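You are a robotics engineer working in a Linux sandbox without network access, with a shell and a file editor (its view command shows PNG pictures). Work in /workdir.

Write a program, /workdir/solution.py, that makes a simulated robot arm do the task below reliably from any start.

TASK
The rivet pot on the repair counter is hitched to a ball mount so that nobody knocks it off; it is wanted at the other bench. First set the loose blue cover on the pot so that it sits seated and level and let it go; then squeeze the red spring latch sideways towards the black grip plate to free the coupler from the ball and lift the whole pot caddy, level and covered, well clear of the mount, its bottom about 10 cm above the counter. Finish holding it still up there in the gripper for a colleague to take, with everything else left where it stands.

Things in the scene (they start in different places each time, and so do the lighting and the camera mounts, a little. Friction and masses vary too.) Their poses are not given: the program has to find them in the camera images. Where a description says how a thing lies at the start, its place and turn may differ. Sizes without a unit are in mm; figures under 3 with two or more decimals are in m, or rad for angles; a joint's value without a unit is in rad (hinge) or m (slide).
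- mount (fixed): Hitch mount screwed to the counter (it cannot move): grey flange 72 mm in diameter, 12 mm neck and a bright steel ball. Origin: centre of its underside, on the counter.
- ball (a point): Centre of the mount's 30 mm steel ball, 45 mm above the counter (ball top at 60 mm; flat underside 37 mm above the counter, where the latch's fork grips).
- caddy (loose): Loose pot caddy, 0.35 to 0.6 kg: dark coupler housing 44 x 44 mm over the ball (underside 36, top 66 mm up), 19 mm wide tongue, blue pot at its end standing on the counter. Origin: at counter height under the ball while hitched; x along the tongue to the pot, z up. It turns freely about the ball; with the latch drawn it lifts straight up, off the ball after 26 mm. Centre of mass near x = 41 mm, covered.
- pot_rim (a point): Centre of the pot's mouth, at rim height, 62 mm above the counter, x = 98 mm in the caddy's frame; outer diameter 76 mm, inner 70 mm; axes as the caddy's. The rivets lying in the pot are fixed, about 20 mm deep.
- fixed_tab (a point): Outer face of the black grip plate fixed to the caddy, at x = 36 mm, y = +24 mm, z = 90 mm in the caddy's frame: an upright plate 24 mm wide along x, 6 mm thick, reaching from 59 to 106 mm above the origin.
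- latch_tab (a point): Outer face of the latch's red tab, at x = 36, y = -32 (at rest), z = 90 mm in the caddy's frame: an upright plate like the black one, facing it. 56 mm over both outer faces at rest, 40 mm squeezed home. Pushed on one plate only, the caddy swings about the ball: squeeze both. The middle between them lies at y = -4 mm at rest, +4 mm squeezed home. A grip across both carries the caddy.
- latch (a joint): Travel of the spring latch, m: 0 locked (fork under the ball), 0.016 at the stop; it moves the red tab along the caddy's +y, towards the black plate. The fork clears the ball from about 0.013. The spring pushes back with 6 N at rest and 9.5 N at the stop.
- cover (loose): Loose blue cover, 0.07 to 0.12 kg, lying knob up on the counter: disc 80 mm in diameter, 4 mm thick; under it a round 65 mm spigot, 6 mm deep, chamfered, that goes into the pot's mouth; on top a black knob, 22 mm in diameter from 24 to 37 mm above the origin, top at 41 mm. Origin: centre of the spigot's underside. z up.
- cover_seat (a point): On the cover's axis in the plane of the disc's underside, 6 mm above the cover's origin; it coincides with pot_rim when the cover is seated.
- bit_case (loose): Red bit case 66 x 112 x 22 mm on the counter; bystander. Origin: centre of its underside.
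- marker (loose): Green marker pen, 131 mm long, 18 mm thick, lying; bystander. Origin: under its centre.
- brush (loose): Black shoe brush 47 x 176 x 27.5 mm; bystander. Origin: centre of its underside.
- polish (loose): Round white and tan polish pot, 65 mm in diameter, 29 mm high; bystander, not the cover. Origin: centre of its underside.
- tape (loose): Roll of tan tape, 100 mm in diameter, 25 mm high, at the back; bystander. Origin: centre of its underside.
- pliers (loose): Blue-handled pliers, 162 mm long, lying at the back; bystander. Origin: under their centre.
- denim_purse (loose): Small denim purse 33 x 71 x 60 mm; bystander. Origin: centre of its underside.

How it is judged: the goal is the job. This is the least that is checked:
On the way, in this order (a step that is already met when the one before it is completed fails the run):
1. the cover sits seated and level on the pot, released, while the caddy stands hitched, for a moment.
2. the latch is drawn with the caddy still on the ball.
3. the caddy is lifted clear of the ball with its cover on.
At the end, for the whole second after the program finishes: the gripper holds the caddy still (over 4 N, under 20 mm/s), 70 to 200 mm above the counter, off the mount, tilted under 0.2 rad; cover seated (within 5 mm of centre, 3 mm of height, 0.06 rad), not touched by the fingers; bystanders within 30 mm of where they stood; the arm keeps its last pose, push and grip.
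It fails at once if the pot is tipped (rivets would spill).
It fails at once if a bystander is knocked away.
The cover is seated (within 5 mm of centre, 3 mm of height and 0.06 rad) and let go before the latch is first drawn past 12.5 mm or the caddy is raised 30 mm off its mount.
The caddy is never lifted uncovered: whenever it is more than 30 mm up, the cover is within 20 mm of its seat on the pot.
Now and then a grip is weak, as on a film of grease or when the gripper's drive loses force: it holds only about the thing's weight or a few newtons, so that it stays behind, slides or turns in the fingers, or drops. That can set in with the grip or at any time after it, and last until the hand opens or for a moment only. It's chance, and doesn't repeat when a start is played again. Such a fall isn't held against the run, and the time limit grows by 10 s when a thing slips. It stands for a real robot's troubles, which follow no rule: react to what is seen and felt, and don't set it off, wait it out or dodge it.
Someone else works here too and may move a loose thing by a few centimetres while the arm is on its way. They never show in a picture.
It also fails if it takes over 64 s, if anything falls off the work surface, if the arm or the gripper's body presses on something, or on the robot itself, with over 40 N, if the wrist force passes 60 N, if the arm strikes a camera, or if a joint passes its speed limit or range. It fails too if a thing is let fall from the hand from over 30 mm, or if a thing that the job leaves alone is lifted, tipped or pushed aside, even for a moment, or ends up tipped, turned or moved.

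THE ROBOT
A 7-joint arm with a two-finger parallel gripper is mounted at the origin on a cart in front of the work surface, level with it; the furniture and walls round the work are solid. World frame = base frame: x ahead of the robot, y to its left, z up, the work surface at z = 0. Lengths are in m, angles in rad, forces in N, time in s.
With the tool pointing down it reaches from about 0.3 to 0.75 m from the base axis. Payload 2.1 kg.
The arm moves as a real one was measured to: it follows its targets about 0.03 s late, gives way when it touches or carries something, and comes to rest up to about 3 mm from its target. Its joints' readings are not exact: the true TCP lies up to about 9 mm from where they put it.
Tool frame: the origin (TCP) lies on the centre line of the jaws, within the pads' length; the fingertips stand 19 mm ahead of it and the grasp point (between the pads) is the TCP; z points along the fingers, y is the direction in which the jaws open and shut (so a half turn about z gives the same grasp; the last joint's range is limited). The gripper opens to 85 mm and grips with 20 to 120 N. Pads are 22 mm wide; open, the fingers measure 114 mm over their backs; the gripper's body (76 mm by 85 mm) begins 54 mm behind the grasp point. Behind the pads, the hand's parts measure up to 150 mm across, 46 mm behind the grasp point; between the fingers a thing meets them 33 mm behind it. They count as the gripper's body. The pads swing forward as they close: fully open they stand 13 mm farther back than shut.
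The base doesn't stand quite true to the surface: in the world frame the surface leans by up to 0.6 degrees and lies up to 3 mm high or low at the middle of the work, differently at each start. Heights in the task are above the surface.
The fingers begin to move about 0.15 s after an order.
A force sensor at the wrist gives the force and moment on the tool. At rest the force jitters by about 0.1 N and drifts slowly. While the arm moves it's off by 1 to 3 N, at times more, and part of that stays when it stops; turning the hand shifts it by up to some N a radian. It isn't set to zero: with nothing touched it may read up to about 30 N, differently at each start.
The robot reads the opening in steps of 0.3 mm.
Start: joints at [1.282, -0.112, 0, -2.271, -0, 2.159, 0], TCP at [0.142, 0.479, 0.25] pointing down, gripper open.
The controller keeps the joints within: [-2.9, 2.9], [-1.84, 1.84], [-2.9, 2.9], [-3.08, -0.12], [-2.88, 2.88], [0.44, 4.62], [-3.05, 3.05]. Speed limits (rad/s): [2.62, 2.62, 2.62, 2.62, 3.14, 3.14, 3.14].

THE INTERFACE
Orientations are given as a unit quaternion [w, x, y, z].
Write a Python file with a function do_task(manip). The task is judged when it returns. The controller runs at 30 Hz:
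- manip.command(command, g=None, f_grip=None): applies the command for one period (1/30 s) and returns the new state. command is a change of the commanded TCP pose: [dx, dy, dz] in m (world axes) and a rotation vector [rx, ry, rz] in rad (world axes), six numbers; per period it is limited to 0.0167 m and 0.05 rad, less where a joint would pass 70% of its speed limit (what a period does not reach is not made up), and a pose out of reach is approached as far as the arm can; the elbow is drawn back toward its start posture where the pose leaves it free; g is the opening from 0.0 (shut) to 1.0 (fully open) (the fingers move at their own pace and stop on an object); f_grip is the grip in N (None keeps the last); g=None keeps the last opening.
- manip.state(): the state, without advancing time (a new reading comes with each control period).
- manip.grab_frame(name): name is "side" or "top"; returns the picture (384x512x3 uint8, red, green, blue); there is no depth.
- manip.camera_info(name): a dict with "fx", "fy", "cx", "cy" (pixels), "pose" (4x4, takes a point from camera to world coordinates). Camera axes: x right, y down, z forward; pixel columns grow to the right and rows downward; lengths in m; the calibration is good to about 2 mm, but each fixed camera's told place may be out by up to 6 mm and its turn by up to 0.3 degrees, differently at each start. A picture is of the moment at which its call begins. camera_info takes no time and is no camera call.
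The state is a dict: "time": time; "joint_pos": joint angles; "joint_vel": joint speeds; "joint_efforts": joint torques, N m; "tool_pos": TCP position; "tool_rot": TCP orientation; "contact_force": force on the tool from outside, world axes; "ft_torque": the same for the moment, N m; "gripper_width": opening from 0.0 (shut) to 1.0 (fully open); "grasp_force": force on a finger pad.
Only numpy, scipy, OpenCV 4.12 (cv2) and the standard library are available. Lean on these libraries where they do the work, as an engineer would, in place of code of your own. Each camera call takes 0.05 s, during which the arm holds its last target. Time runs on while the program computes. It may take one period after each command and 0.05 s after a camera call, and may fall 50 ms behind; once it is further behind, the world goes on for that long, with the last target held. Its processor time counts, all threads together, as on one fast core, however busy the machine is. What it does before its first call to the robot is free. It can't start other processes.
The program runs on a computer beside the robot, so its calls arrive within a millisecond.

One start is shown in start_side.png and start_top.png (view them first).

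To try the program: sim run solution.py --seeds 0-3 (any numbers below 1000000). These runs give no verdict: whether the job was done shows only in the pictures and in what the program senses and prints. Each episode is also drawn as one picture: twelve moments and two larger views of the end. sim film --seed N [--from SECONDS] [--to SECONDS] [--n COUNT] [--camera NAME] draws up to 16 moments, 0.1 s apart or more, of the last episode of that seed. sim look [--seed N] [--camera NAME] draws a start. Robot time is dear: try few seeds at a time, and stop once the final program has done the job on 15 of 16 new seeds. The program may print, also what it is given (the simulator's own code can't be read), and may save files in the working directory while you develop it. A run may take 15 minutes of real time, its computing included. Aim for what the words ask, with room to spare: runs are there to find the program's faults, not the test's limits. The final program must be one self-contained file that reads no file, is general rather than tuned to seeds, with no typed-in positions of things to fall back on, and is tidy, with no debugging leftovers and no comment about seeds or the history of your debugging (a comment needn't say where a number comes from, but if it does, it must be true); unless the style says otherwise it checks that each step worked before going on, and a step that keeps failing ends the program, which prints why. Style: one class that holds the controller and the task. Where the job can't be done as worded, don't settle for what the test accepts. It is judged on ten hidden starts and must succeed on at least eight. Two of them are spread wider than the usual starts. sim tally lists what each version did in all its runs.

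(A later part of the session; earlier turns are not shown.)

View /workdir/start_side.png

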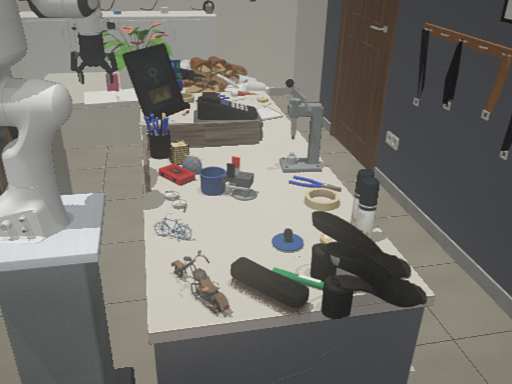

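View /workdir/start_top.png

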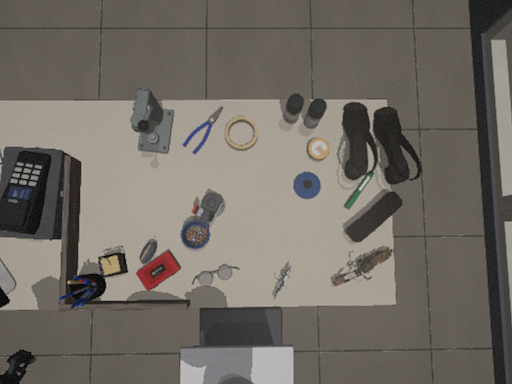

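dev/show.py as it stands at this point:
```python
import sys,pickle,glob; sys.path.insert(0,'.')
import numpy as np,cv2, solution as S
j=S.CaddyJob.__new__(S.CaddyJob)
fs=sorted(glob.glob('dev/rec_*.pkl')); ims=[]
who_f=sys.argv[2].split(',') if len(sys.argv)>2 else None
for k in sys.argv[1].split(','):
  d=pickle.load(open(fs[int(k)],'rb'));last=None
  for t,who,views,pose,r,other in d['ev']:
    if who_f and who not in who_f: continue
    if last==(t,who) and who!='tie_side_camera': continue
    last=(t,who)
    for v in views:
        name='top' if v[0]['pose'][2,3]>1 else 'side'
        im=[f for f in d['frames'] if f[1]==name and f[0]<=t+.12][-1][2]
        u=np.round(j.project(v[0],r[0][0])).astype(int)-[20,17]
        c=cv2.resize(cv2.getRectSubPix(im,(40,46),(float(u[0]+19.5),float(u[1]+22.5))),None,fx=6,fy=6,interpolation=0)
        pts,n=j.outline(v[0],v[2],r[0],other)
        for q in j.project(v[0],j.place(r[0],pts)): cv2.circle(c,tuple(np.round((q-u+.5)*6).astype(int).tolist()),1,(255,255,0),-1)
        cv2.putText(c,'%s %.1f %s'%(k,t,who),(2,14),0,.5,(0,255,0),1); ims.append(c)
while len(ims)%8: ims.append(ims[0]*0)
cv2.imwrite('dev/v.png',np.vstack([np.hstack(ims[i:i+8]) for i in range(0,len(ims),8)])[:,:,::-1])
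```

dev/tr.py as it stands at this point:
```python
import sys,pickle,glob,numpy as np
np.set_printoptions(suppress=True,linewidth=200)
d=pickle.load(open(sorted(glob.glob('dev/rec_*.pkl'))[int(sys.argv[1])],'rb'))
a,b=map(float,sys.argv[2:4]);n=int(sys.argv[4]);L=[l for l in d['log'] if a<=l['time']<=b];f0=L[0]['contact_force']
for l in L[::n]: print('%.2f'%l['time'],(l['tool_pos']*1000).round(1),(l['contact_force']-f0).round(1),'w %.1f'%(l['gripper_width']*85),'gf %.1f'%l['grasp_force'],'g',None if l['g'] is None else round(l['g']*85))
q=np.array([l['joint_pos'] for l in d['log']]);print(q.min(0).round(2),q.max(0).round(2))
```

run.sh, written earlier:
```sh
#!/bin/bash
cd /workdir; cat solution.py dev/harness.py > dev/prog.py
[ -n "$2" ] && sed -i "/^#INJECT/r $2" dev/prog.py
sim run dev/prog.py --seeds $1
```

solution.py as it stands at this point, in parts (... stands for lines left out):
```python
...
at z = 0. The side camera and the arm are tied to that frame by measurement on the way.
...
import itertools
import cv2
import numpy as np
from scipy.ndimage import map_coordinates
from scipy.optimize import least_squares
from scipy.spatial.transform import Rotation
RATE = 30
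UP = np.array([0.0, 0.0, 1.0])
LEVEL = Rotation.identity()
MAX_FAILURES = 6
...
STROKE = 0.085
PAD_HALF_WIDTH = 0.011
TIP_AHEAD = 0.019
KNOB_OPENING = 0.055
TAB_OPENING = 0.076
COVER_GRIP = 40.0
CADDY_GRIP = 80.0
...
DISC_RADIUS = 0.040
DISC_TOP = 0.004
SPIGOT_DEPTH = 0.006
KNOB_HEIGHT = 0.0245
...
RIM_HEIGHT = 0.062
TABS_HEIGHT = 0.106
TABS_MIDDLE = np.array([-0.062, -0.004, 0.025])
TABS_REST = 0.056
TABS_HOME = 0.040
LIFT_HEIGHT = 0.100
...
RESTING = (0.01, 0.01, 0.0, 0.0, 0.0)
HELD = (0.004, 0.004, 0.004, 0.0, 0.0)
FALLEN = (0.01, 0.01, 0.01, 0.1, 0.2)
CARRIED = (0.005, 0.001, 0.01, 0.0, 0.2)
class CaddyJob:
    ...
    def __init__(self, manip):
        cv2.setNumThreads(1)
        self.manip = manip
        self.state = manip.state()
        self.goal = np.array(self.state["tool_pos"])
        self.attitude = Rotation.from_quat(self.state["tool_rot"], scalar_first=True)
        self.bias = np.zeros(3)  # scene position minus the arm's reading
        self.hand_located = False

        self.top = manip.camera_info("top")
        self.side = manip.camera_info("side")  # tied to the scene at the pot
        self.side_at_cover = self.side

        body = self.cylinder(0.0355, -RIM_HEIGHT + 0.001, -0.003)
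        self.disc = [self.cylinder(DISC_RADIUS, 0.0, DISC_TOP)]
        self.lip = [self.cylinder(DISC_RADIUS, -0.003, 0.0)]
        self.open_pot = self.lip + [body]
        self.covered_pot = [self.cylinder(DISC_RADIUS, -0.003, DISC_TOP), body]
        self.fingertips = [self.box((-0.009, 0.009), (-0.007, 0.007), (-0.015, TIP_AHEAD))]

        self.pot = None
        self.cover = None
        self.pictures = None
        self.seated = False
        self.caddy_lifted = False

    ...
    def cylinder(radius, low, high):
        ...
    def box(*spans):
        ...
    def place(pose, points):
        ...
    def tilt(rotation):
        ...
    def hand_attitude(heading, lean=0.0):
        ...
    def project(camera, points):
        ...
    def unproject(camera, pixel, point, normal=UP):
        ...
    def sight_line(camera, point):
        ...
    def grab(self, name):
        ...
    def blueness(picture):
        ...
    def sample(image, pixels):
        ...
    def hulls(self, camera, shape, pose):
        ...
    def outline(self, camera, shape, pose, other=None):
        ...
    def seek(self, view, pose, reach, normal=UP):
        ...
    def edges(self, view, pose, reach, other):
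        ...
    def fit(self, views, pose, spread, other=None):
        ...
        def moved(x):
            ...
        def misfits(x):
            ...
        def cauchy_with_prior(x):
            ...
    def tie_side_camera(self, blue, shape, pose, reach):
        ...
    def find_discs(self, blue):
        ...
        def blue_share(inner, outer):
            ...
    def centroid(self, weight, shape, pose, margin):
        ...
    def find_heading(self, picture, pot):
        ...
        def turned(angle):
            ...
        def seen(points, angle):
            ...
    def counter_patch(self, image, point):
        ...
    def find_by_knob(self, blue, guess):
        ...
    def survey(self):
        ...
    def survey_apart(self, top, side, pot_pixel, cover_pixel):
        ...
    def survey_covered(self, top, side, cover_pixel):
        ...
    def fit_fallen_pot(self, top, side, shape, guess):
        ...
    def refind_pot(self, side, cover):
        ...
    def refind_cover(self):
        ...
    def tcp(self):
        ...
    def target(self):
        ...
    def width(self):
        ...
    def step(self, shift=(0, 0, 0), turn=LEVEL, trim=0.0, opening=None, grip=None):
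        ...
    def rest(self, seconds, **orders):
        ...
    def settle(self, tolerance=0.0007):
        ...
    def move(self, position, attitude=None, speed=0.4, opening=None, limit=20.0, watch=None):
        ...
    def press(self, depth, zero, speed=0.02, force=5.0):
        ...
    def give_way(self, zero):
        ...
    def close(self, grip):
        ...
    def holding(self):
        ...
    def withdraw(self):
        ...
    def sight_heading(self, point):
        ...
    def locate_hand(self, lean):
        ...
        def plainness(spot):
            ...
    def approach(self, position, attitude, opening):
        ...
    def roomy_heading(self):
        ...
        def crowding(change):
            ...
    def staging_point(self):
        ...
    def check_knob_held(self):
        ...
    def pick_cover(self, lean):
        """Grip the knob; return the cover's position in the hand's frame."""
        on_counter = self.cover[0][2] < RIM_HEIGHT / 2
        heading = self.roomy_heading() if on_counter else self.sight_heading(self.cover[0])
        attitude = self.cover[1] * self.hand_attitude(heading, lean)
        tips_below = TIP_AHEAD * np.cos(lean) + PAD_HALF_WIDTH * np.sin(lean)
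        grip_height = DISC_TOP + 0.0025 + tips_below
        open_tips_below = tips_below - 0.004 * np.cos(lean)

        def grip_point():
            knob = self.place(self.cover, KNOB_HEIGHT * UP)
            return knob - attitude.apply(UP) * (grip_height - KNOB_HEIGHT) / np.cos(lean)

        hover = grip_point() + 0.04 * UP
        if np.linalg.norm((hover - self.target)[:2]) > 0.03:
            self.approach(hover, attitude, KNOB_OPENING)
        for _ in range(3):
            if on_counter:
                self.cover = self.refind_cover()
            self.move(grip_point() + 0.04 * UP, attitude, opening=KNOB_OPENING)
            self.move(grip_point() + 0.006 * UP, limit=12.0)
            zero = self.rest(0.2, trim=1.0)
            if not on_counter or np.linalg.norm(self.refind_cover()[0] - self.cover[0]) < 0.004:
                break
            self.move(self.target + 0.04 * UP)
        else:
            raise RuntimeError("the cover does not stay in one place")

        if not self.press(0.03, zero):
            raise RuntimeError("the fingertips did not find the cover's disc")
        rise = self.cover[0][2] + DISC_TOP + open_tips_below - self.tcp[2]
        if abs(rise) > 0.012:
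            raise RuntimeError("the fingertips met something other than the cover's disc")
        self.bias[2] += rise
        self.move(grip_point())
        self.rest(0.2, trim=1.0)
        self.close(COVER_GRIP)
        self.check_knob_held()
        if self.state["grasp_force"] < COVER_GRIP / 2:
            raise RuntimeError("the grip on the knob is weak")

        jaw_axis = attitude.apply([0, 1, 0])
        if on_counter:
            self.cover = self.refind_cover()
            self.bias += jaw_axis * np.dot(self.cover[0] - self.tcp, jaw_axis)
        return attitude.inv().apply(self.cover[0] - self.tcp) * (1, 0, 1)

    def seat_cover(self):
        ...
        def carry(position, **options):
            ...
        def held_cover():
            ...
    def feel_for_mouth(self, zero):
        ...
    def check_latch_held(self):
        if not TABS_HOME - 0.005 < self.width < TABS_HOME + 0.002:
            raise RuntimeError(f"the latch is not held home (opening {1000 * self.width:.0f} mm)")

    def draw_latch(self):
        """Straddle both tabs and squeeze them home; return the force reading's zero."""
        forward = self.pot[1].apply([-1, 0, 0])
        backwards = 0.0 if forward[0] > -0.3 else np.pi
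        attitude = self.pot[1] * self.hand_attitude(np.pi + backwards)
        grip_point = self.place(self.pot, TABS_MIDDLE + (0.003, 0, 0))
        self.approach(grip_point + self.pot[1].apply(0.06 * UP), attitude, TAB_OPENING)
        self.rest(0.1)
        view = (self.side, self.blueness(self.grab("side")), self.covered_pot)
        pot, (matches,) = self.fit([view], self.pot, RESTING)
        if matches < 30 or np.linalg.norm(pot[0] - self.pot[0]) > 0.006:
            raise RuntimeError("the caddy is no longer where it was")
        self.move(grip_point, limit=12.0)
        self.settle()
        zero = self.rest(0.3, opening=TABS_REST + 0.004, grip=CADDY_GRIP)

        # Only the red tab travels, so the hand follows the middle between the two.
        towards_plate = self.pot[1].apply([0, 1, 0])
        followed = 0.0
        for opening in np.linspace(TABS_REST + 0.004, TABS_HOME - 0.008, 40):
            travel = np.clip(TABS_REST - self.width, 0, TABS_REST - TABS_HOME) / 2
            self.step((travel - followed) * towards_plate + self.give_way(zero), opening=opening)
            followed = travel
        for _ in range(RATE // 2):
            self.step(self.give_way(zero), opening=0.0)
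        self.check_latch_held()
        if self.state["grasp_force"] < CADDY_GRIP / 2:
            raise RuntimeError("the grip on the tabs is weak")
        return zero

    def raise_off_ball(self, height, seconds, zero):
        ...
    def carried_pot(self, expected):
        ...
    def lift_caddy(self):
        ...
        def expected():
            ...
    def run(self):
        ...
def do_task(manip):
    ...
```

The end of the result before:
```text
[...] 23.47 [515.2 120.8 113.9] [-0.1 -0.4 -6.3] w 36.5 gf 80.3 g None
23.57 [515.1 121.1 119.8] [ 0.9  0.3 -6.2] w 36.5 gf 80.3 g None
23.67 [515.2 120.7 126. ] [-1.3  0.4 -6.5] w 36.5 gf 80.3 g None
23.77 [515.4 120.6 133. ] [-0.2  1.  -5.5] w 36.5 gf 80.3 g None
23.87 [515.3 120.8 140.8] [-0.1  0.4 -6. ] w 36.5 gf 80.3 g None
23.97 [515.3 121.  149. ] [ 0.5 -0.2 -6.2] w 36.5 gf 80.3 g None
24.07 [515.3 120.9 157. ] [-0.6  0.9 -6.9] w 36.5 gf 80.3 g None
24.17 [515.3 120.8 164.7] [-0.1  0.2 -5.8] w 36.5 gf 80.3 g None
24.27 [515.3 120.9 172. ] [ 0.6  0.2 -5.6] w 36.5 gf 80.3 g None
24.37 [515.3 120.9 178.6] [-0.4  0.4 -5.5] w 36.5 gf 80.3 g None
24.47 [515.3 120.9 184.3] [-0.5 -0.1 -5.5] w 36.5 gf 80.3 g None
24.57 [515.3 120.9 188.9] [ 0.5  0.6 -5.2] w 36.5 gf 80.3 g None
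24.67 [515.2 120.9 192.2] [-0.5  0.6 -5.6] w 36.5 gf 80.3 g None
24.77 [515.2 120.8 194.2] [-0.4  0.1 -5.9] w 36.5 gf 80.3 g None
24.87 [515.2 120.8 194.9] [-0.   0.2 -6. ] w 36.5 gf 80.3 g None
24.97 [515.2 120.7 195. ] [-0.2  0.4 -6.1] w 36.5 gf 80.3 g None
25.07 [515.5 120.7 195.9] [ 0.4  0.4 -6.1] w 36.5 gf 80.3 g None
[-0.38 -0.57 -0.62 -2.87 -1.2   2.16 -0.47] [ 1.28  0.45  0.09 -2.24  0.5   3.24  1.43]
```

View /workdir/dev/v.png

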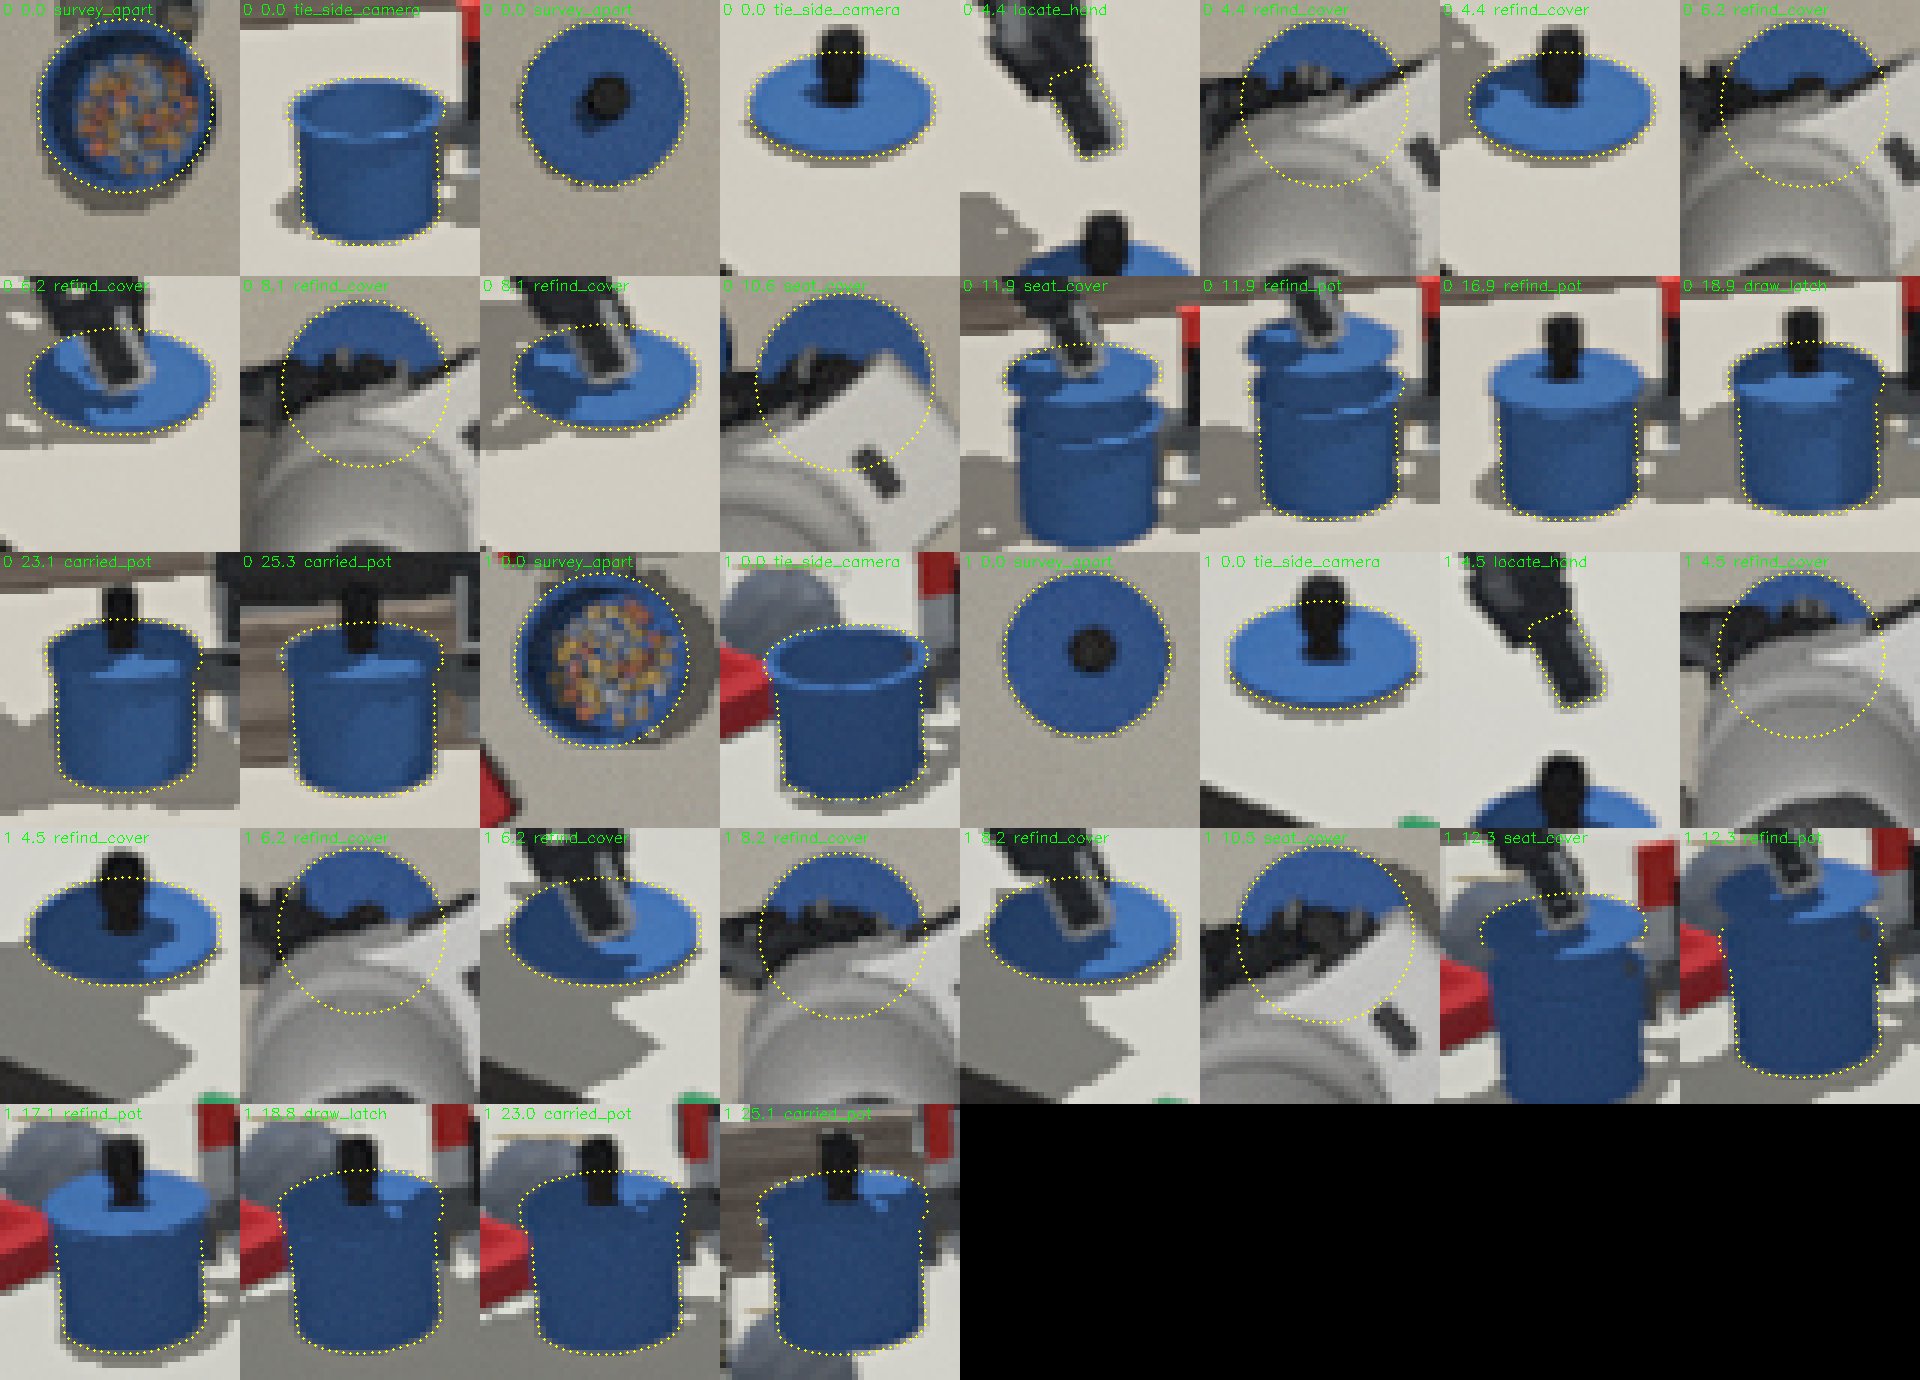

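```bash
cd /workdir; python3 - <<'E'
s=open('solution.py').read()
def rep(a,b):
    global s
    assert s.count(a)==1,(a,s.count(a)); s=s.replace(a,b)
rep("(-0.015, TIP_AHEAD))]","(-0.015, TIP_AHEAD - 0.002))]")
rep("""        self.bias[2] += rise
""","""        sight = UP if self.hand_touched else self.sight_line(self.side, self.cover[0])
        self.bias += sight * rise / sight[2]  # the side view left only this direction open
        self.hand_touched = True
        self.move(self.target + 0.004 * UP)
""")
rep("        self.hand_located = False\n","        self.hand_located = False\n        self.hand_touched = False\n")
rep("TABS_HOME - 0.005 < self.width < TABS_HOME + 0.002","TABS_HOME - 0.008 < self.width < TABS_HOME + 0.001")
rep("""        towards_plate = self.pot[1].apply([0, 1, 0])
""","""        follow = self.pot[1].apply([0, 1, 0.3])
""")
rep("(travel - followed) * towards_plate","(travel - followed) * follow")
rep("so the hand follows the middle between the two.","so the hand follows the middle between the two,\n        # rising as far as the pads swing forward.")
open('solution.py','w').write(s)
E
dev/run.sh 3-8 | grep -v -e survey_apart -e tie_side
```

```text
seed 3: ran (27.52 s, 0.07 s of it while the program computed)
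  peaks (forces smoothed over 0.04 s; joint_speed as a share of its limit): {'wrist_N': 5.83, 'joint_speed': 0.77}; upsets: ['cover was moved 25 mm at 1.7 s']
  printed:
       3.9 locate_hand [446.1 -75.   91.4] d [ 0.  -0.5 -0.8] [16] tilt 2.74 bias [0. 0. 0.]
       3.9 refind_cover [457.7 -59.4   6. ] d [-12.7  20.4   0. ] [37, 47] tilt 0.00 bias [-5.   0.8  0.3]
       6.1 refind_cover [457.4 -58.5   6. ] d [-0.2  0.9  0. ] [32, 48] tilt 0.00 bias [-5.   0.8  0.3]
       8.9 refind_cover [459.5 -60.3   6. ] d [ 1.8 -0.9  0. ] [30, 49] tilt 0.00 bias [-5.7 -3.5  2.8]
       11.2 seat_cover [506.  -57.6  77.6] d [-1.1  4.1  0. ] [27] tilt 0.00 bias [-5.6 -3.8  2.8]
       13.1 seat_cover [486.1  25.8  77.9] d [ 0.5 -0.  -4. ] [24] tilt 0.00 bias [-6.7  0.3  2.8]
       13.1 refind_pot [485.9  24.9  62. ] d [-0.4 -1.2  0. ] [56] tilt 0.00 bias [-6.2  0.3 -1.2]
       13.1 refind_pot [485.9  24.9  62. ] d [-0.4 -1.2  0. ] [56] tilt 0.00 bias [-6.2  0.3 -1.2]
    the cover came to rest -2.1 mm above its seat
       17.9 refind_pot [486.1  25.   62. ] d [-0.2 -1.1  0. ] [48] tilt 0.00 bias [-6.2  0.3 -1.2]
       17.9 refind_pot [486.1  25.   62. ] d [-0.2 -1.1  0. ] [48] tilt 0.00 bias [-6.2  0.3 -1.2]
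    the cover lies 0.6 mm from the pot's centre
       19.5 draw_latch [485.5  22.7  62. ] d [-0.6 -2.3  0. ] [79] tilt 0.00 bias [-6.2  0.3 -1.2]
       23.7 carried_pot [486.4  25.   71.1] d [1.7 0.1 2.2] [76] tilt 0.01 bias [-6.2  0.3 -1.2]
       25.8 carried_pot [486.9  24.9 164.4] d [-2.6  0.1 -1.2] [81] tilt 0.00 bias [-6.2  0.3 -1.2]
       26.2 carried_pot [486.9  24.9 165.1] d [0.1 0.1 0. ] [80] tilt 0.00 bias [-6.2  0.3 -1.2]
    holding the caddy 103 mm up, tilted 0.00 rad, gripped with 80 N
seed 4: ran (27.82 s, 0.15 s of it while the program computed)
  peaks (forces smoothed over 0.04 s; joint_speed as a share of its limit): {'wrist_N': 5.82, 'joint_speed': 0.74}
  printed:
       4.4 locate_hand [ 531.2 -152.5   87.9] d [ 1.3 -0.9 -0.7] [26] tilt 2.74 bias [0. 0. 0.]
       4.4 refind_cover [ 537.9 -153.4    6. ] d [-0.3  0.1  0. ] [33, 61] tilt 0.00 bias [-7.4 -0.1 -3. ]
       6.1 refind_cover [ 537.9 -153.7    6. ] d [-0.1 -0.3  0. ] [28, 58] tilt 0.00 bias [-7.4 -0.1 -3. ]
       8.5 refind_cover [ 540.3 -150.6    6. ] d [2.3 2.8 0. ] [33, 58] tilt 0.00 bias [-6.4  4.2 -5.7]
       11.1 seat_cover [439.3  66.3  81.6] d [ 1.  -1.7  0. ] [42] tilt 0.00 bias [-5.8  6.6 -5.7]
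       13.0 seat_cover [461.1 178.2  81.6] d [ 0.2  0.  -0.3] [23] tilt 0.00 bias [-4.8  4.9 -5.7]
       13.0 refind_pot [461.9 178.6  62. ] d [ 1.6 -0.3  0. ] [45] tilt 0.00 bias [-4.6  4.9 -6. ]
       13.0 refind_pot [461.9 178.6  62. ] d [ 1.6 -0.3  0. ] [45] tilt 0.00 bias [-4.6  4.9 -6. ]
    the cover came to rest -1.3 mm above its seat
       18.3 refind_pot [459.7 175.5  62. ] d [-0.6 -3.4  0. ] [45] tilt 0.00 bias [-4.6  4.9 -6. ]
       18.3 refind_pot [459.7 175.5  62. ] d [-0.6 -3.4  0. ] [45] tilt 0.00 bias [-4.6  4.9 -6. ]
    the cover lies 3.7 mm from the pot's centre
       20.1 draw_latch [460.4 177.2  62. ] d [0.6 1.7 0. ] [66] tilt 0.00 bias [-4.6  4.9 -6. ]
       24.4 carried_pot [459.9 175.8  73.5] d [ 1.7  0.  -0.3] [70] tilt 0.01 bias [-4.6  4.9 -6. ]
       26.5 carried_pot [460.2 175.6 164.6] d [1.4 0.  0.8] [67] tilt 0.01 bias [-4.6  4.9 -6. ]
    holding the caddy 103 mm up, tilted 0.01 rad, gripped with 79 N
seed 5: ran (37.39 s, 0.39 s of it while the program computed)
  peaks (forces smoothed over 0.04 s; joint_speed as a share of its limit): {'wrist_N': 5.84, 'joint_speed': 0.72}
  printed:
       4.5 locate_hand [ 567.7 -132.2   91.3] d [-1.5  0.2 -0.6] [23] tilt 2.74 bias [0. 0. 0.]
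       4.5 refind_cover [ 570.2 -134.1    6. ] d [-0.2  0.2  0. ] [23, 59] tilt 0.00 bias [-2.5  1.   0.6]
       6.3 refind_cover [ 570.2 -134.4    6. ] d [-0.  -0.2  0. ] [24, 57] tilt 0.00 bias [-2.5  1.   0.6]
       8.7 refind_cover [ 571.8 -132.2    6. ] d [1.7 2.  0. ] [28, 57] tilt 0.00 bias [-1.9  3.8 -1.1]
    9.3 s: the knob is not in the fingers
       15.8 refind_cover [ 572.7 -133.2    6. ] d [-0.1  0.1  0. ] [24, 60] tilt 0.00 bias [-1.5  5.5 -1.1]
       17.2 refind_cover [ 572.7 -133.2    6. ] d [-0. -0.  0.] [25, 57] tilt 0.00 bias [-1.5  5.5 -1.1]
       19.8 refind_cover [ 573.5 -133.2    6. ] d [ 0.8 -0.   0. ] [27, 57] tilt 0.00 bias [-1.5  5.5 -1. ]
       22.0 seat_cover [473.6  -5.1  81.7] d [ 0.9 -1.9  0. ] [33] tilt 0.00 bias [-1.5  5.3 -1. ]
       23.2 seat_cover [464.9  91.4  79.8] d [-0.7 -0.  -1.9] [24] tilt 0.00 bias [-0.6  3.4 -1. ]
       23.2 refind_pot [465.6  91.   62. ] d [-0.4 -0.8  0. ] [53] tilt 0.00 bias [-1.4  3.4 -2.9]
       23.2 refind_pot [465.6  91.   62. ] d [-0.4 -0.8  0. ] [53] tilt 0.00 bias [-1.4  3.4 -2.9]
    the cover came to rest -1.3 mm above its seat
       27.9 refind_pot [466.2  90.9  62. ] d [ 0.2 -0.8  0. ] [44] tilt 0.00 bias [-1.4  3.4 -2.9]
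       27.9 refind_pot [466.2  90.9  62. ] d [ 0.2 -0.8  0. ] [44] tilt 0.00 bias [-1.4  3.4 -2.9]
    the cover lies 2.3 mm from the pot's centre
       29.7 draw_latch [466.1  90.   62. ] d [-0.1 -0.9  0. ] [69] tilt 0.00 bias [-1.4  3.4 -2.9]
       33.9 carried_pot [465.   90.8  73.1] d [-0.1  0.  -0.5] [71] tilt 0.00 bias [-1.4  3.4 -2.9]
       36.0 carried_pot [465.6  91.  163.9] d [0.3 0.  0.1] [76] tilt 0.01 bias [-1.4  3.4 -2.9]
    holding the caddy 102 mm up, tilted 0.01 rad, gripped with 80 N
seed 6: ran (5.01 s, 0.11 s of it while the program computed)
  peaks (forces smoothed over 0.04 s; joint_speed as a share of its limit): {'wrist_N': 0.1, 'joint_speed': 0.0}
  printed:
    0.0 s: the pot is not to be seen
    0.6 s: the pot is not to be seen
    1.2 s: the pot is not to be seen
    1.9 s: the pot is not to be seen
    2.5 s: the pot is not to be seen
    3.1 s: the pot is not to be seen
    giving up
seed 7: ran (27.12 s, 0.16 s of it while the program computed)
  peaks (forces smoothed over 0.04 s; joint_speed as a share of its limit): {'wrist_N': 5.5, 'joint_speed': 0.74}
  printed:
       4.3 locate_hand [ 535.1 -146.2   89.5] d [ 1.8 -1.4 -2.6] [25] tilt 2.74 bias [0. 0. 0.]
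       4.3 refind_cover [ 533.7 -146.6    6. ] d [-0.3  0.   0. ] [26, 59] tilt 0.00 bias [ 0.7 -0.6 -1.5]
       6.0 refind_cover [ 533.7 -146.8    6. ] d [ 0.  -0.2  0. ] [27, 57] tilt 0.00 bias [ 0.7 -0.6 -1.5]
       8.5 refind_cover [ 535.8 -143.5    6. ] d [2.1 3.1 0. ] [32, 56] tilt 0.00 bias [ 1.1  1.4 -2.6]
       10.9 seat_cover [451.4  38.9  82.3] d [-0.9 -2.   0. ] [38] tilt 0.00 bias [ 2.   5.2 -2.6]
       12.9 seat_cover [423.6 163.9  80.7] d [-1.3 -0.  -1.3] [24] tilt 0.00 bias [ 1.1  3.2 -2.6]
       12.9 refind_pot [423.8 162.7  62. ] d [-0.4 -2.   0. ] [52] tilt 0.00 bias [-0.2  3.2 -3.9]
       12.9 refind_pot [423.8 162.7  62. ] d [-0.4 -2.   0. ] [52] tilt 0.00 bias [-0.2  3.2 -3.9]
    the cover came to rest -0.5 mm above its seat
       17.7 refind_pot [424.2 163.8  62. ] d [-0.  -0.9  0. ] [43] tilt 0.00 bias [-0.2  3.2 -3.9]
       17.7 refind_pot [424.2 163.8  62. ] d [-0.  -0.9  0. ] [43] tilt 0.00 bias [-0.2  3.2 -3.9]
    the cover lies 1.7 mm from the pot's centre
       19.4 draw_latch [423.9 163.3  62. ] d [-0.2 -0.5  0. ] [70] tilt 0.00 bias [-0.2  3.2 -3.9]
       23.7 carried_pot [423.  162.8  73.8] d [ 0.1 -0.   0. ] [70] tilt 0.00 bias [-0.2  3.2 -3.9]
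       25.8 carried_pot [423.4 163.2 163.4] d [ 0.2 -0.   0.4] [73] tilt 0.01 bias [-0.2  3.2 -3.9]
    holding the caddy 101 mm up, tilted 0.01 rad, gripped with 80 N
seed 8: ran (27.54 s, 0.34 s of it while the program computed)
  peaks (forces smoothed over 0.04 s; joint_speed as a share of its limit): {'wrist_N': 7.34, 'joint_speed': 0.54}; upsets: ['cover was moved 16 mm at 2.1 s']
  printed:
       3.3 locate_hand [606.1 -54.6 153.6] d [-0.4  0.3  0.1] [27] tilt 2.74 bias [0. 0. 0.]
       5.2 refind_cover [568.4 -32.    6. ] d [ 8.4 12.8  0. ] [30, 53] tilt 0.00 bias [-1.9 -0.4 -2.3]
       6.9 refind_cover [568.4 -32.4   6. ] d [-0.1 -0.4  0. ] [22, 51] tilt 0.00 bias [-1.9 -0.4 -2.3]
       9.4 refind_cover [569.9 -30.5   6. ] d [1.5 1.6 0. ] [26, 52] tilt 0.00 bias [-2.  -0.4 -2.2]
       11.7 seat_cover [487.7  82.4  81. ] d [ 1.2 -0.8  0. ] [36] tilt 0.00 bias [-1.6  1.4 -2.2]
       12.9 seat_cover [489.8 177.8  81.9] d [-0.1  0.   0.2] [24] tilt 0.00 bias [-0.4  0.6 -2.2]
       12.9 refind_pot [490.1 176.9  62. ] d [-0.3 -1.3  0. ] [52] tilt 0.00 bias [-0.5  0.6 -2. ]
       12.9 refind_pot [490.1 176.9  62. ] d [-0.3 -1.3  0. ] [52] tilt 0.00 bias [-0.5  0.6 -2. ]
    the cover came to rest -0.6 mm above its seat
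       17.8 refind_pot [490.2 176.7  62. ] d [-0.3 -1.6  0. ] [43] tilt 0.00 bias [-0.5  0.6 -2. ]
       17.8 refind_pot [490.2 176.7  62. ] d [-0.3 -1.6  0. ] [43] tilt 0.00 bias [-0.5  0.6 -2. ]
    the cover lies 2.7 mm from the pot's centre
       19.8 draw_latch [489.8 176.8  62. ] d [-0.3  0.1  0. ] [70] tilt 0.00 bias [-0.5  0.6 -2. ]
       24.0 carried_pot [488.7 175.5  73.9] d [ 0.1 -0.   1. ] [69] tilt 0.01 bias [-0.5  0.6 -2. ]
       26.1 carried_pot [489.1 176.6 163.6] d [ 0.2 -0.   0.9] [56] tilt 0.01 bias [-0.5  0.6 -2. ]
    holding the caddy 102 mm up, tilted 0.01 rad, gripped with 80 N
seed 3 drawn, picture: /workdir/pics/film_11_3.png
seed 4 drawn, picture: /workdir/pics/film_11_4.png
seed 5 drawn, picture: /workdir/pics/film_11_5.png
seed 6 drawn, picture: /workdir/pics/film_11_6.png
seed 7 drawn, picture: /workdir/pics/film_11_7.png
seed 8 drawn, picture: /workdir/pics/film_11_8.png
6 run
```

```bash
cd /workdir; cat > dev/idx.py <<'E'
import pickle,glob
for i,f in enumerate(sorted(glob.glob('dev/rec_*.pkl'))):
    d=pickle.load(open(f,'rb')); print(i,round(d['log'][-1]['time'],1),d['ev'][0][4][0][0].round(3) if d['ev'] else None)
E
python3 dev/idx.py; python3 dev/show.py 2,3,4,5,6,7 seat_cover,locate_hand,refind_pot
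cat > dev/t3.py <<'E'
import sys,pickle,glob; sys.path.insert(0,'.')
import numpy as np,cv2, solution as S
ims=[];ks=[]
for i,f in enumerate(sorted(glob.glob('dev/rec_*.pkl'))):
    d=pickle.load(open(f,'rb'));j=S.CaddyJob.__new__(S.CaddyJob);j.top=d['cams']['top']
    im=d['frames'][0][2].astype(np.float32);b=j.blueness(im)
    if not d['ev']: p=np.array([.46,.13,.062])
    else: p=d['ev'][0][4][0][0]
    u=j.project(j.top,p)
    c=lambda x:cv2.resize(cv2.getRectSubPix(x,(48,48),tuple(np.round(u)+.5)),None,fx=5,fy=5,interpolation=0)
    last=[f for f in d['frames'] if f[1]=='top'][-1][2].astype(np.float32)
    g=lambda x:np.dstack([np.clip(x*2+60,0,255)]*3)
    ims.append(np.vstack([c(im),g(c(b)),c(last),g(c(j.blueness(last)))]))
cv2.imwrite('dev/v2.png',np.hstack(ims[:8]).astype(np.uint8)[:,:,::-1])
E
python3 dev/t3.py
```

View /workdir/dev/v.png

View /workdir/dev/v2.png

```text
0 25.3 [0.522 0.19  0.062]
1 25.1 [0.461 0.116 0.062]
2 3.7 None
3 26.2 [0.486 0.026 0.062]
4 26.5 [0.46  0.179 0.062]
5 25.8 [0.424 0.165 0.062]
6 36.0 [0.466 0.092 0.062]
7 26.1 [0.49  0.178 0.062]
```

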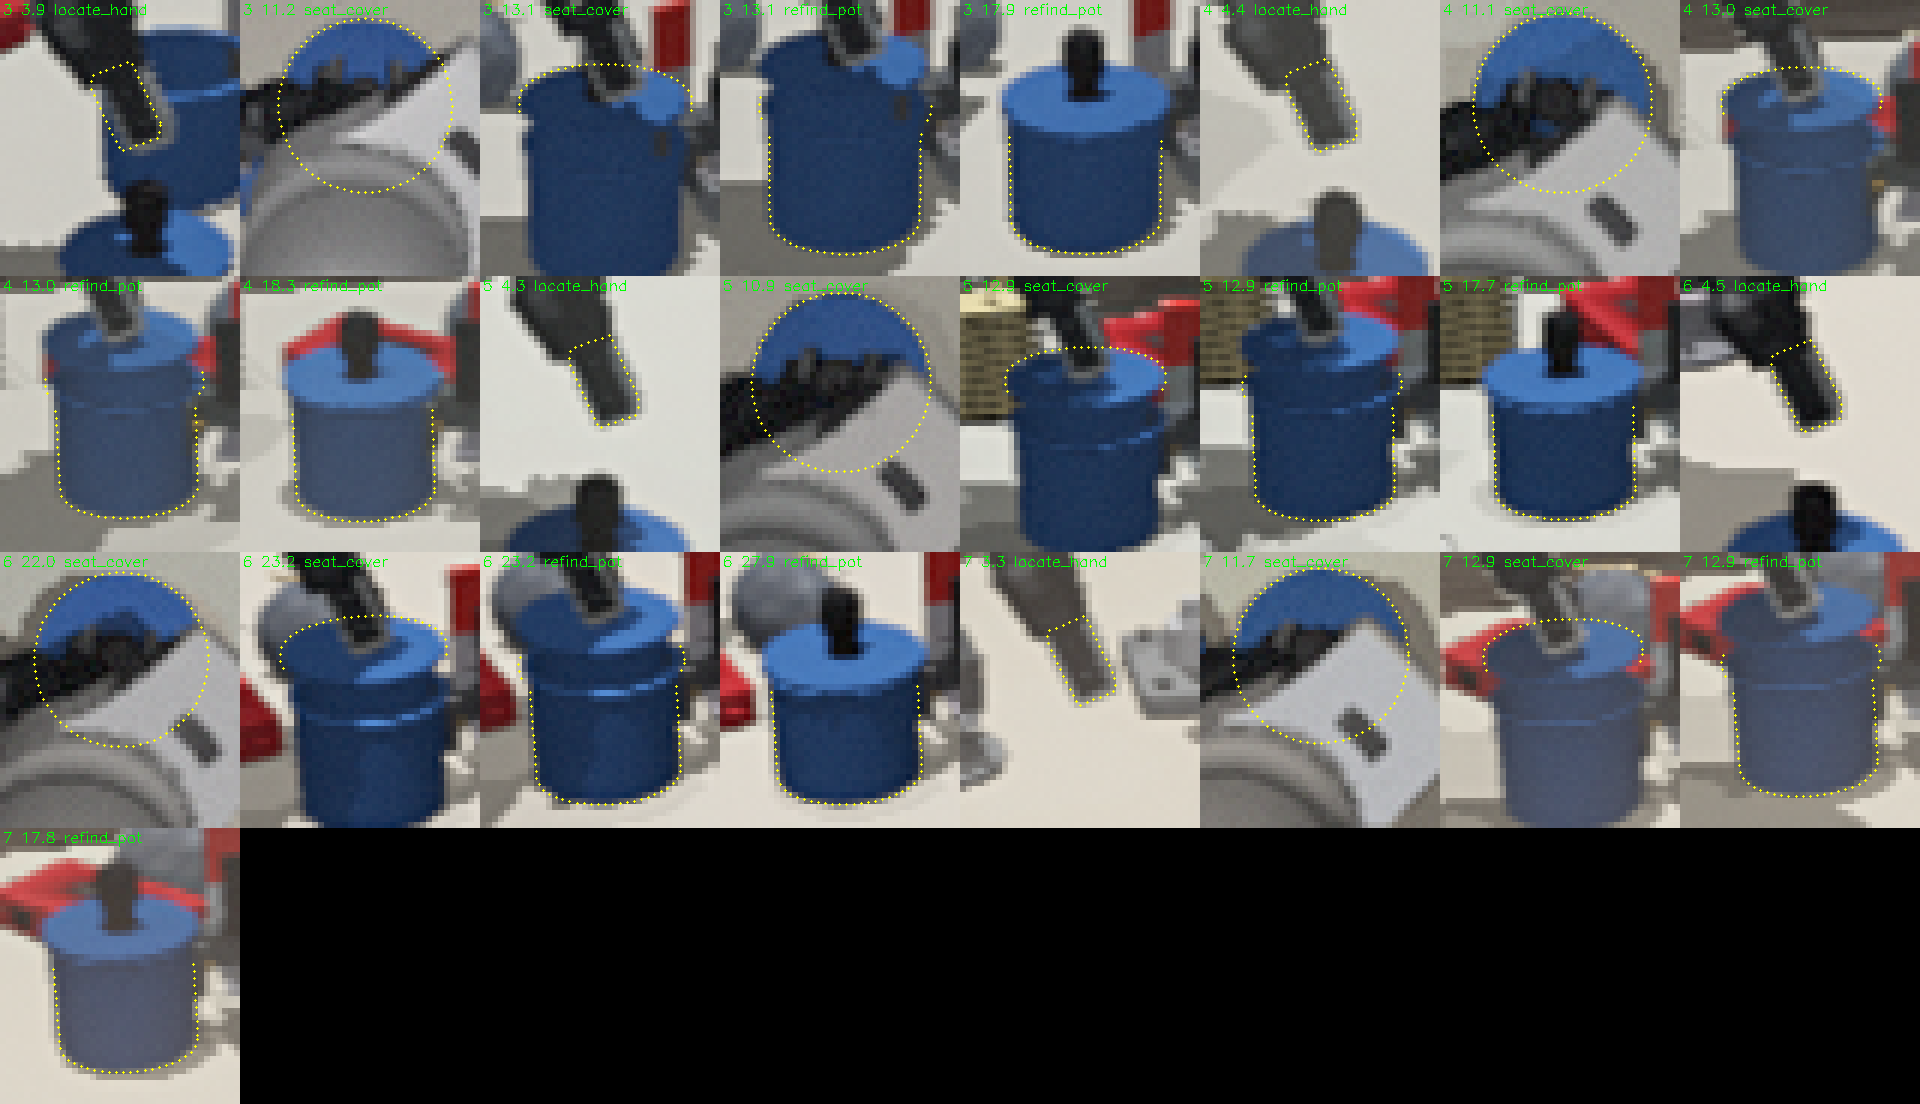

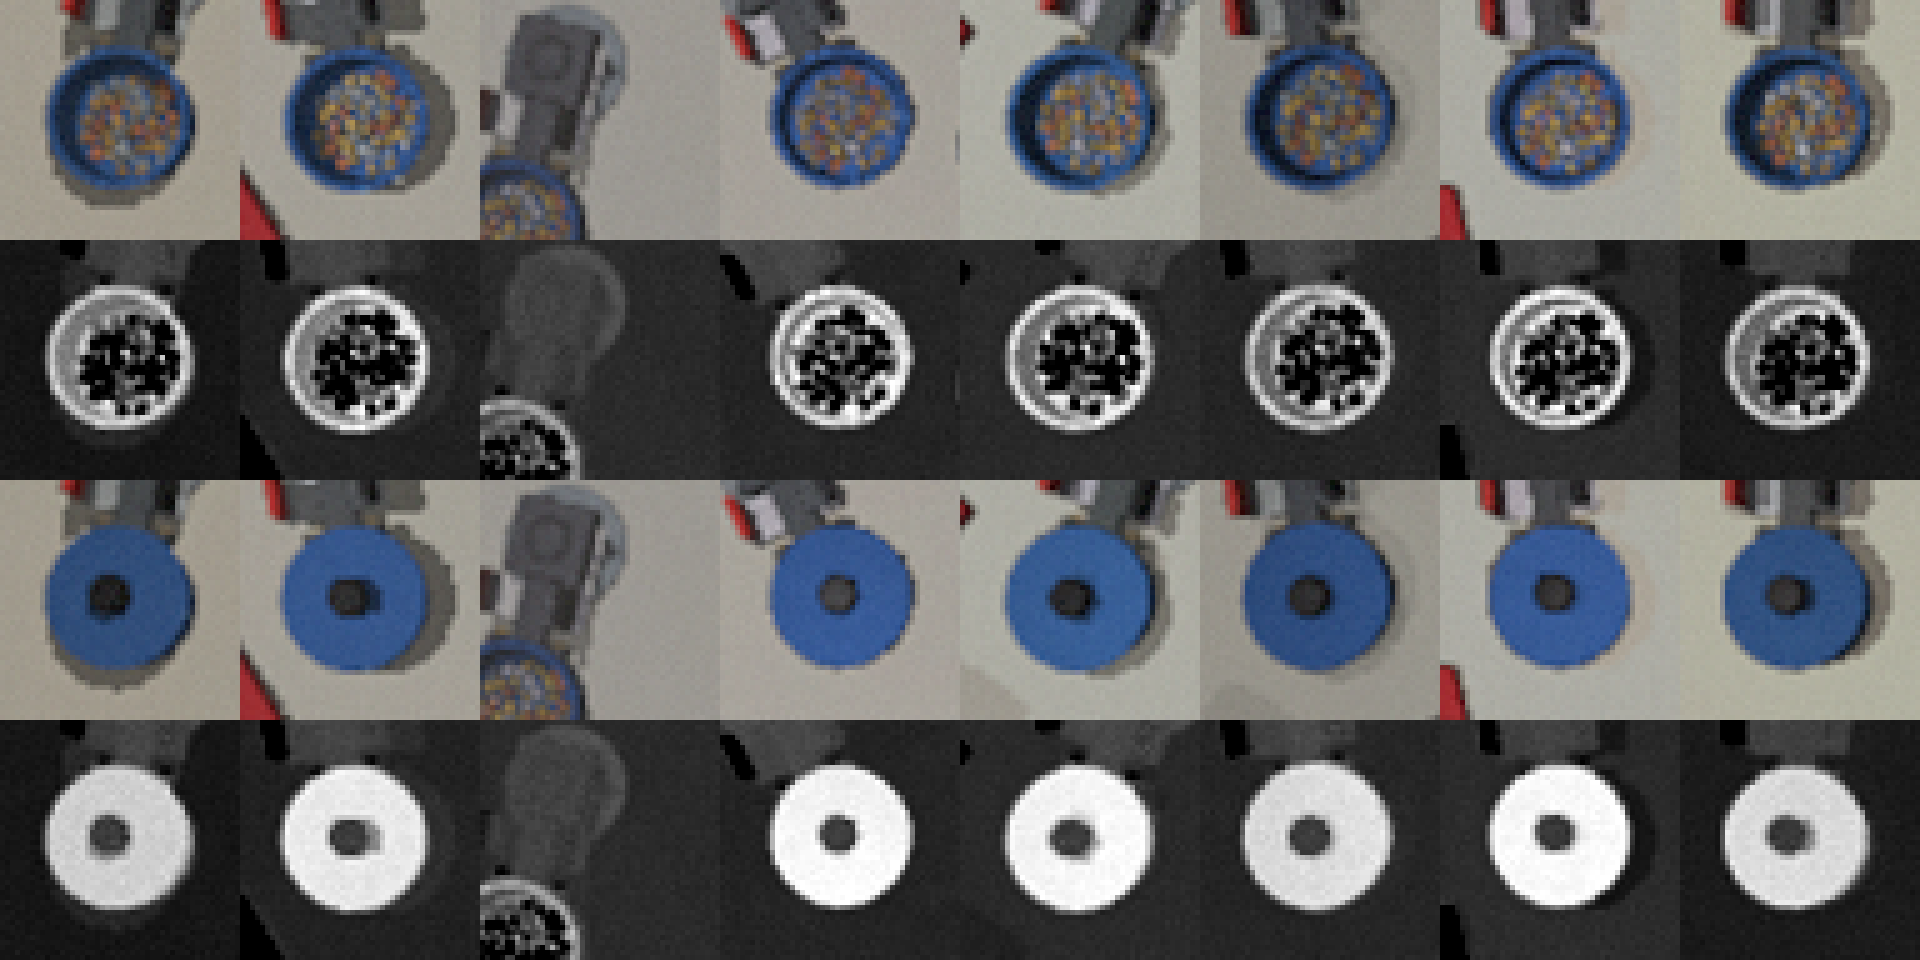

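```bash
cd /workdir; python3 dev/tr.py 6 8.0 9.6 2; cat > dev/t4.py <<'E'
import sys,pickle,glob; sys.path.insert(0,'.')
import numpy as np,cv2, solution as S
np.set_printoptions(precision=1,suppress=True,linewidth=200)
class M:
    def __init__(s,cams,fr,st): s.c=cams;s.f=fr;s.s=st
    def state(s): return s.s
    def camera_info(s,n): return s.c[n]
    def grab_frame(s,n): return s.f[n]
D=[pickle.load(open(f,'rb')) for f in sorted(glob.glob('dev/rec_*.pkl'))]
d=D[2];im=d['frames'][0][2].astype(int);j=S.CaddyJob.__new__(S.CaddyJob);u=j.project(d['cams']['top'],np.array([.415,.19,.062])).astype(int)
b=im[...,2]-im[...,0];print(b[u[1],u[0]-22:u[0]+22]);print(b[u[1]-22:u[1]+22,u[0]])
for r,low in((.0355,-.061),(.0355,-.062),(.036,-.062),(.035,-.062),(.0365,-.062)):
  out=[]
  for d in D:
    if not d['ev']: continue
    j=S.CaddyJob(M(d['cams'],{f[1]:f[2] for f in d['frames'][:2]},d['frames'][0][3]))
    j.open_pot[1]=j.cylinder(r,low,-.003);j.survey();side=j.blueness(j.pictures[1])
    p,m=j.fit([(j.side,side,j.open_pot)],j.pot,S.RESTING,(j.disc,j.pot));out.append(np.r_[(p[0]-j.pot[0])[:2]*1000,m])
  print(r,low,np.mean(out,0),np.std(out,0))
# all start pictures: ring scores
pics=[cv2.imread('pics/look_%d.png'%i)[:,:,::-1] for i in range(2,14)]
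for im in pics:
    blue=j.blueness(im.astype(np.float32));radii=np.hypot(*np.mgrid[-20:21,-20:21])*1.385/478.7
    row=[np.median(blue[120:260,180:330])]
    for th in(22,14):
        mask=(blue>th).astype(np.float32)
        sh=lambda a,b:(lambda k:cv2.filter2D(mask,-1,k/k.sum()))(((radii>a)&(radii<b)).astype(np.float32))
        ring=sh(.034,.040)-sh(.046,.053);fill=sh(.015,.024)
        for sc in(ring*(fill<.65),ring*(fill>.8)):
            _,v,_,p=cv2.minMaxLoc(sc);sc=sc.copy();cv2.circle(sc,p,14,0,-1);row+= [100*v,100*sc.max(),100*fill[p[1],p[0]]]
    print(np.array(row))
E
python3 dev/t4.py
```

```text
8.00 [ 572.  -138.4   35.9] [0. 0. 0.] w 54.8 gf 0.0 g None
8.07 [ 571.8 -138.1   35.9] [ 0.3  0.1 -0.1] w 54.8 gf 0.0 g None
8.13 [ 571.1 -137.7   35.4] [-0.4  0.5  0. ] w 54.8 gf 0.0 g None
8.20 [ 570.8 -137.4   35.1] [-0.7  0.2 -0.2] w 54.8 gf 0.0 g None
8.27 [ 570.8 -137.2   35.1] [-0.3  0.2 -0.1] w 54.8 gf 0.0 g 0
8.33 [ 570.9 -137.1   35.1] [-0.3  0.3  0.3] w 54.8 gf 0.0 g 0
8.40 [ 570.9 -136.9   35.1] [-0.1  0.1 -0.2] w 49.2 gf 0.0 g 0
8.47 [ 571.  -136.9   35.2] [-0.2  0.2 -0.1] w 39.5 gf 0.0 g 0
8.53 [ 571.  -137.    35.2] [-0.2  0.1 -0. ] w 29.4 gf 0.0 g 0
8.60 [ 571.  -137.2   35.2] [-0.   0.4  2.2] w 20.4 gf 40.9 g 0
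8.67 [ 571.  -137.1   35.4] [-0.  -0.1  0.2] w 20.1 gf 39.1 g 0
8.83 [ 571.1 -137.1   35.4] [-0.3 -0.2  0.4] w 20.1 gf 39.1 g None
8.90 [ 571.  -137.    35.3] [-0.3 -0.1 -0.4] w 21.4 gf 9.1 g None
8.97 [ 571.3 -137.    35.8] [-0.4  0.1 -0.8] w 21.4 gf 6.3 g None
9.03 [ 571.8 -137.2   38.3] [-0.5  0.1 -1.8] w 21.4 gf 5.5 g None
9.10 [ 572.2 -137.5   43.8] [-1.9 -0.1 -1.4] w 21.4 gf 5.1 g None
9.17 [ 572.4 -137.9   52.3] [-0.7  0.5  0.1] w 21.1 gf 6.3 g None
9.23 [ 572.5 -138.2   63. ] [-1.4 -0.   0.8] w 17.4 gf 1.7 g None
9.30 [ 572.6 -138.2   74.6] [-0.4 -0.4  0.3] w 6.7 gf 0.0 g None
9.37 [ 572.  -137.6   83.2] [-0.3  0.7  3.1] w 0.0 gf 0.0 g 55
9.43 [ 571.  -137.1   84.4] [-0.6  0.4  1.5] w 0.0 gf 0.0 g 55
9.50 [ 569.6 -136.9   80.4] [-0.4 -0.6 -0.3] w 6.0 gf 0.0 g 55
9.57 [ 569.3 -137.    77. ] [-0.5 -0.  -0.7] w 15.7 gf 0.0 g 55
[-0.24 -0.51 -0.52 -2.83 -1.22  2.16 -0.25] [ 1.28  0.47  0.3  -2.22  0.32  3.25  1.37]
[-11 -12 -11 -11  -8 -10 -10 -13 -11 -10 -10 -10 -11 -12   3  44  42  16   4   2  12  26  21  13   7  12  16   5   5   4  -2   9 -24 -38 -11 -30  -4  55  40   3  -5  -9  -8  -9]
[-10 -10 -21 -16 -14 -11  -8  -4  -3  -1  -8  -9 -10  -9  -6  -7  24  62  33   7   2  13  21   8 -33 -56 -19   7 -16 -35 -42 -15 -32 -14 -27 -82 -49  39  38   9   8  22  53  34]
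0.0355 -0.061 [-0.2 -0.7 42.6] [0.3 1.  1.4]
0.0355 -0.062 [-0.   0.3 42.1] [0.3 1.1 1.5]
0.036 -0.062 [ 0.   0.1 43.6] [0.3 1.2 1.5]
0.035 -0.062 [ 0.   0.5 41.6] [0.3 1.2 1.8]
0.0365 -0.062 [ 0.1  0.1 44.4] [0.3 1.1 1.5]
[-12.  100.   42.7  18.9  96.2   0.  100.  100.   46.4  24.2  98.7   0.  100. ]
[-10.   89.7  39.8  27.3  92.3   0.  100.  100.   46.1  25.8  92.9   0.  100. ]
[-10.   96.8  40.   18.9  82.1   0.  100.  100.   43.1  25.8  91.    0.  100. ]
[ -9.   84.6  40.5  18.9  71.8   0.  100.   88.5  44.5  28.   80.1   0.  100. ]
[-12.   84.   38.8  16.7  91.7   0.  100.   98.1  44.4  20.5  96.8   0.  100. ]
[-18.   92.3  39.5  21.2  79.5   0.  100.   96.8  42.4  27.3  86.5   0.  100. ]
[-15.   98.7  40.3  12.9  81.4   0.   99.2 100.   44.3  19.7  88.5   0.  100. ]
[-17.   97.4  39.7  18.9  76.9   0.  100.  100.   44.4  25.8  87.8   0.  100. ]
[-12.   97.4  39.9  12.1  95.5   0.  100.  100.   46.1  21.2  99.4   0.  100. ]
[-12.   94.9  41.3  21.2  85.9   0.  100.   98.7  44.9  27.3  89.7   0.  100. ]
[-11.   85.9  38.8  23.5  92.9   0.  100.   92.9  42.2  29.5  98.1   0.  100. ]
[-17.   98.7  42.2  10.6  96.8   0.  100.  100.   47.3  15.2  98.7   0.  100. ]
```

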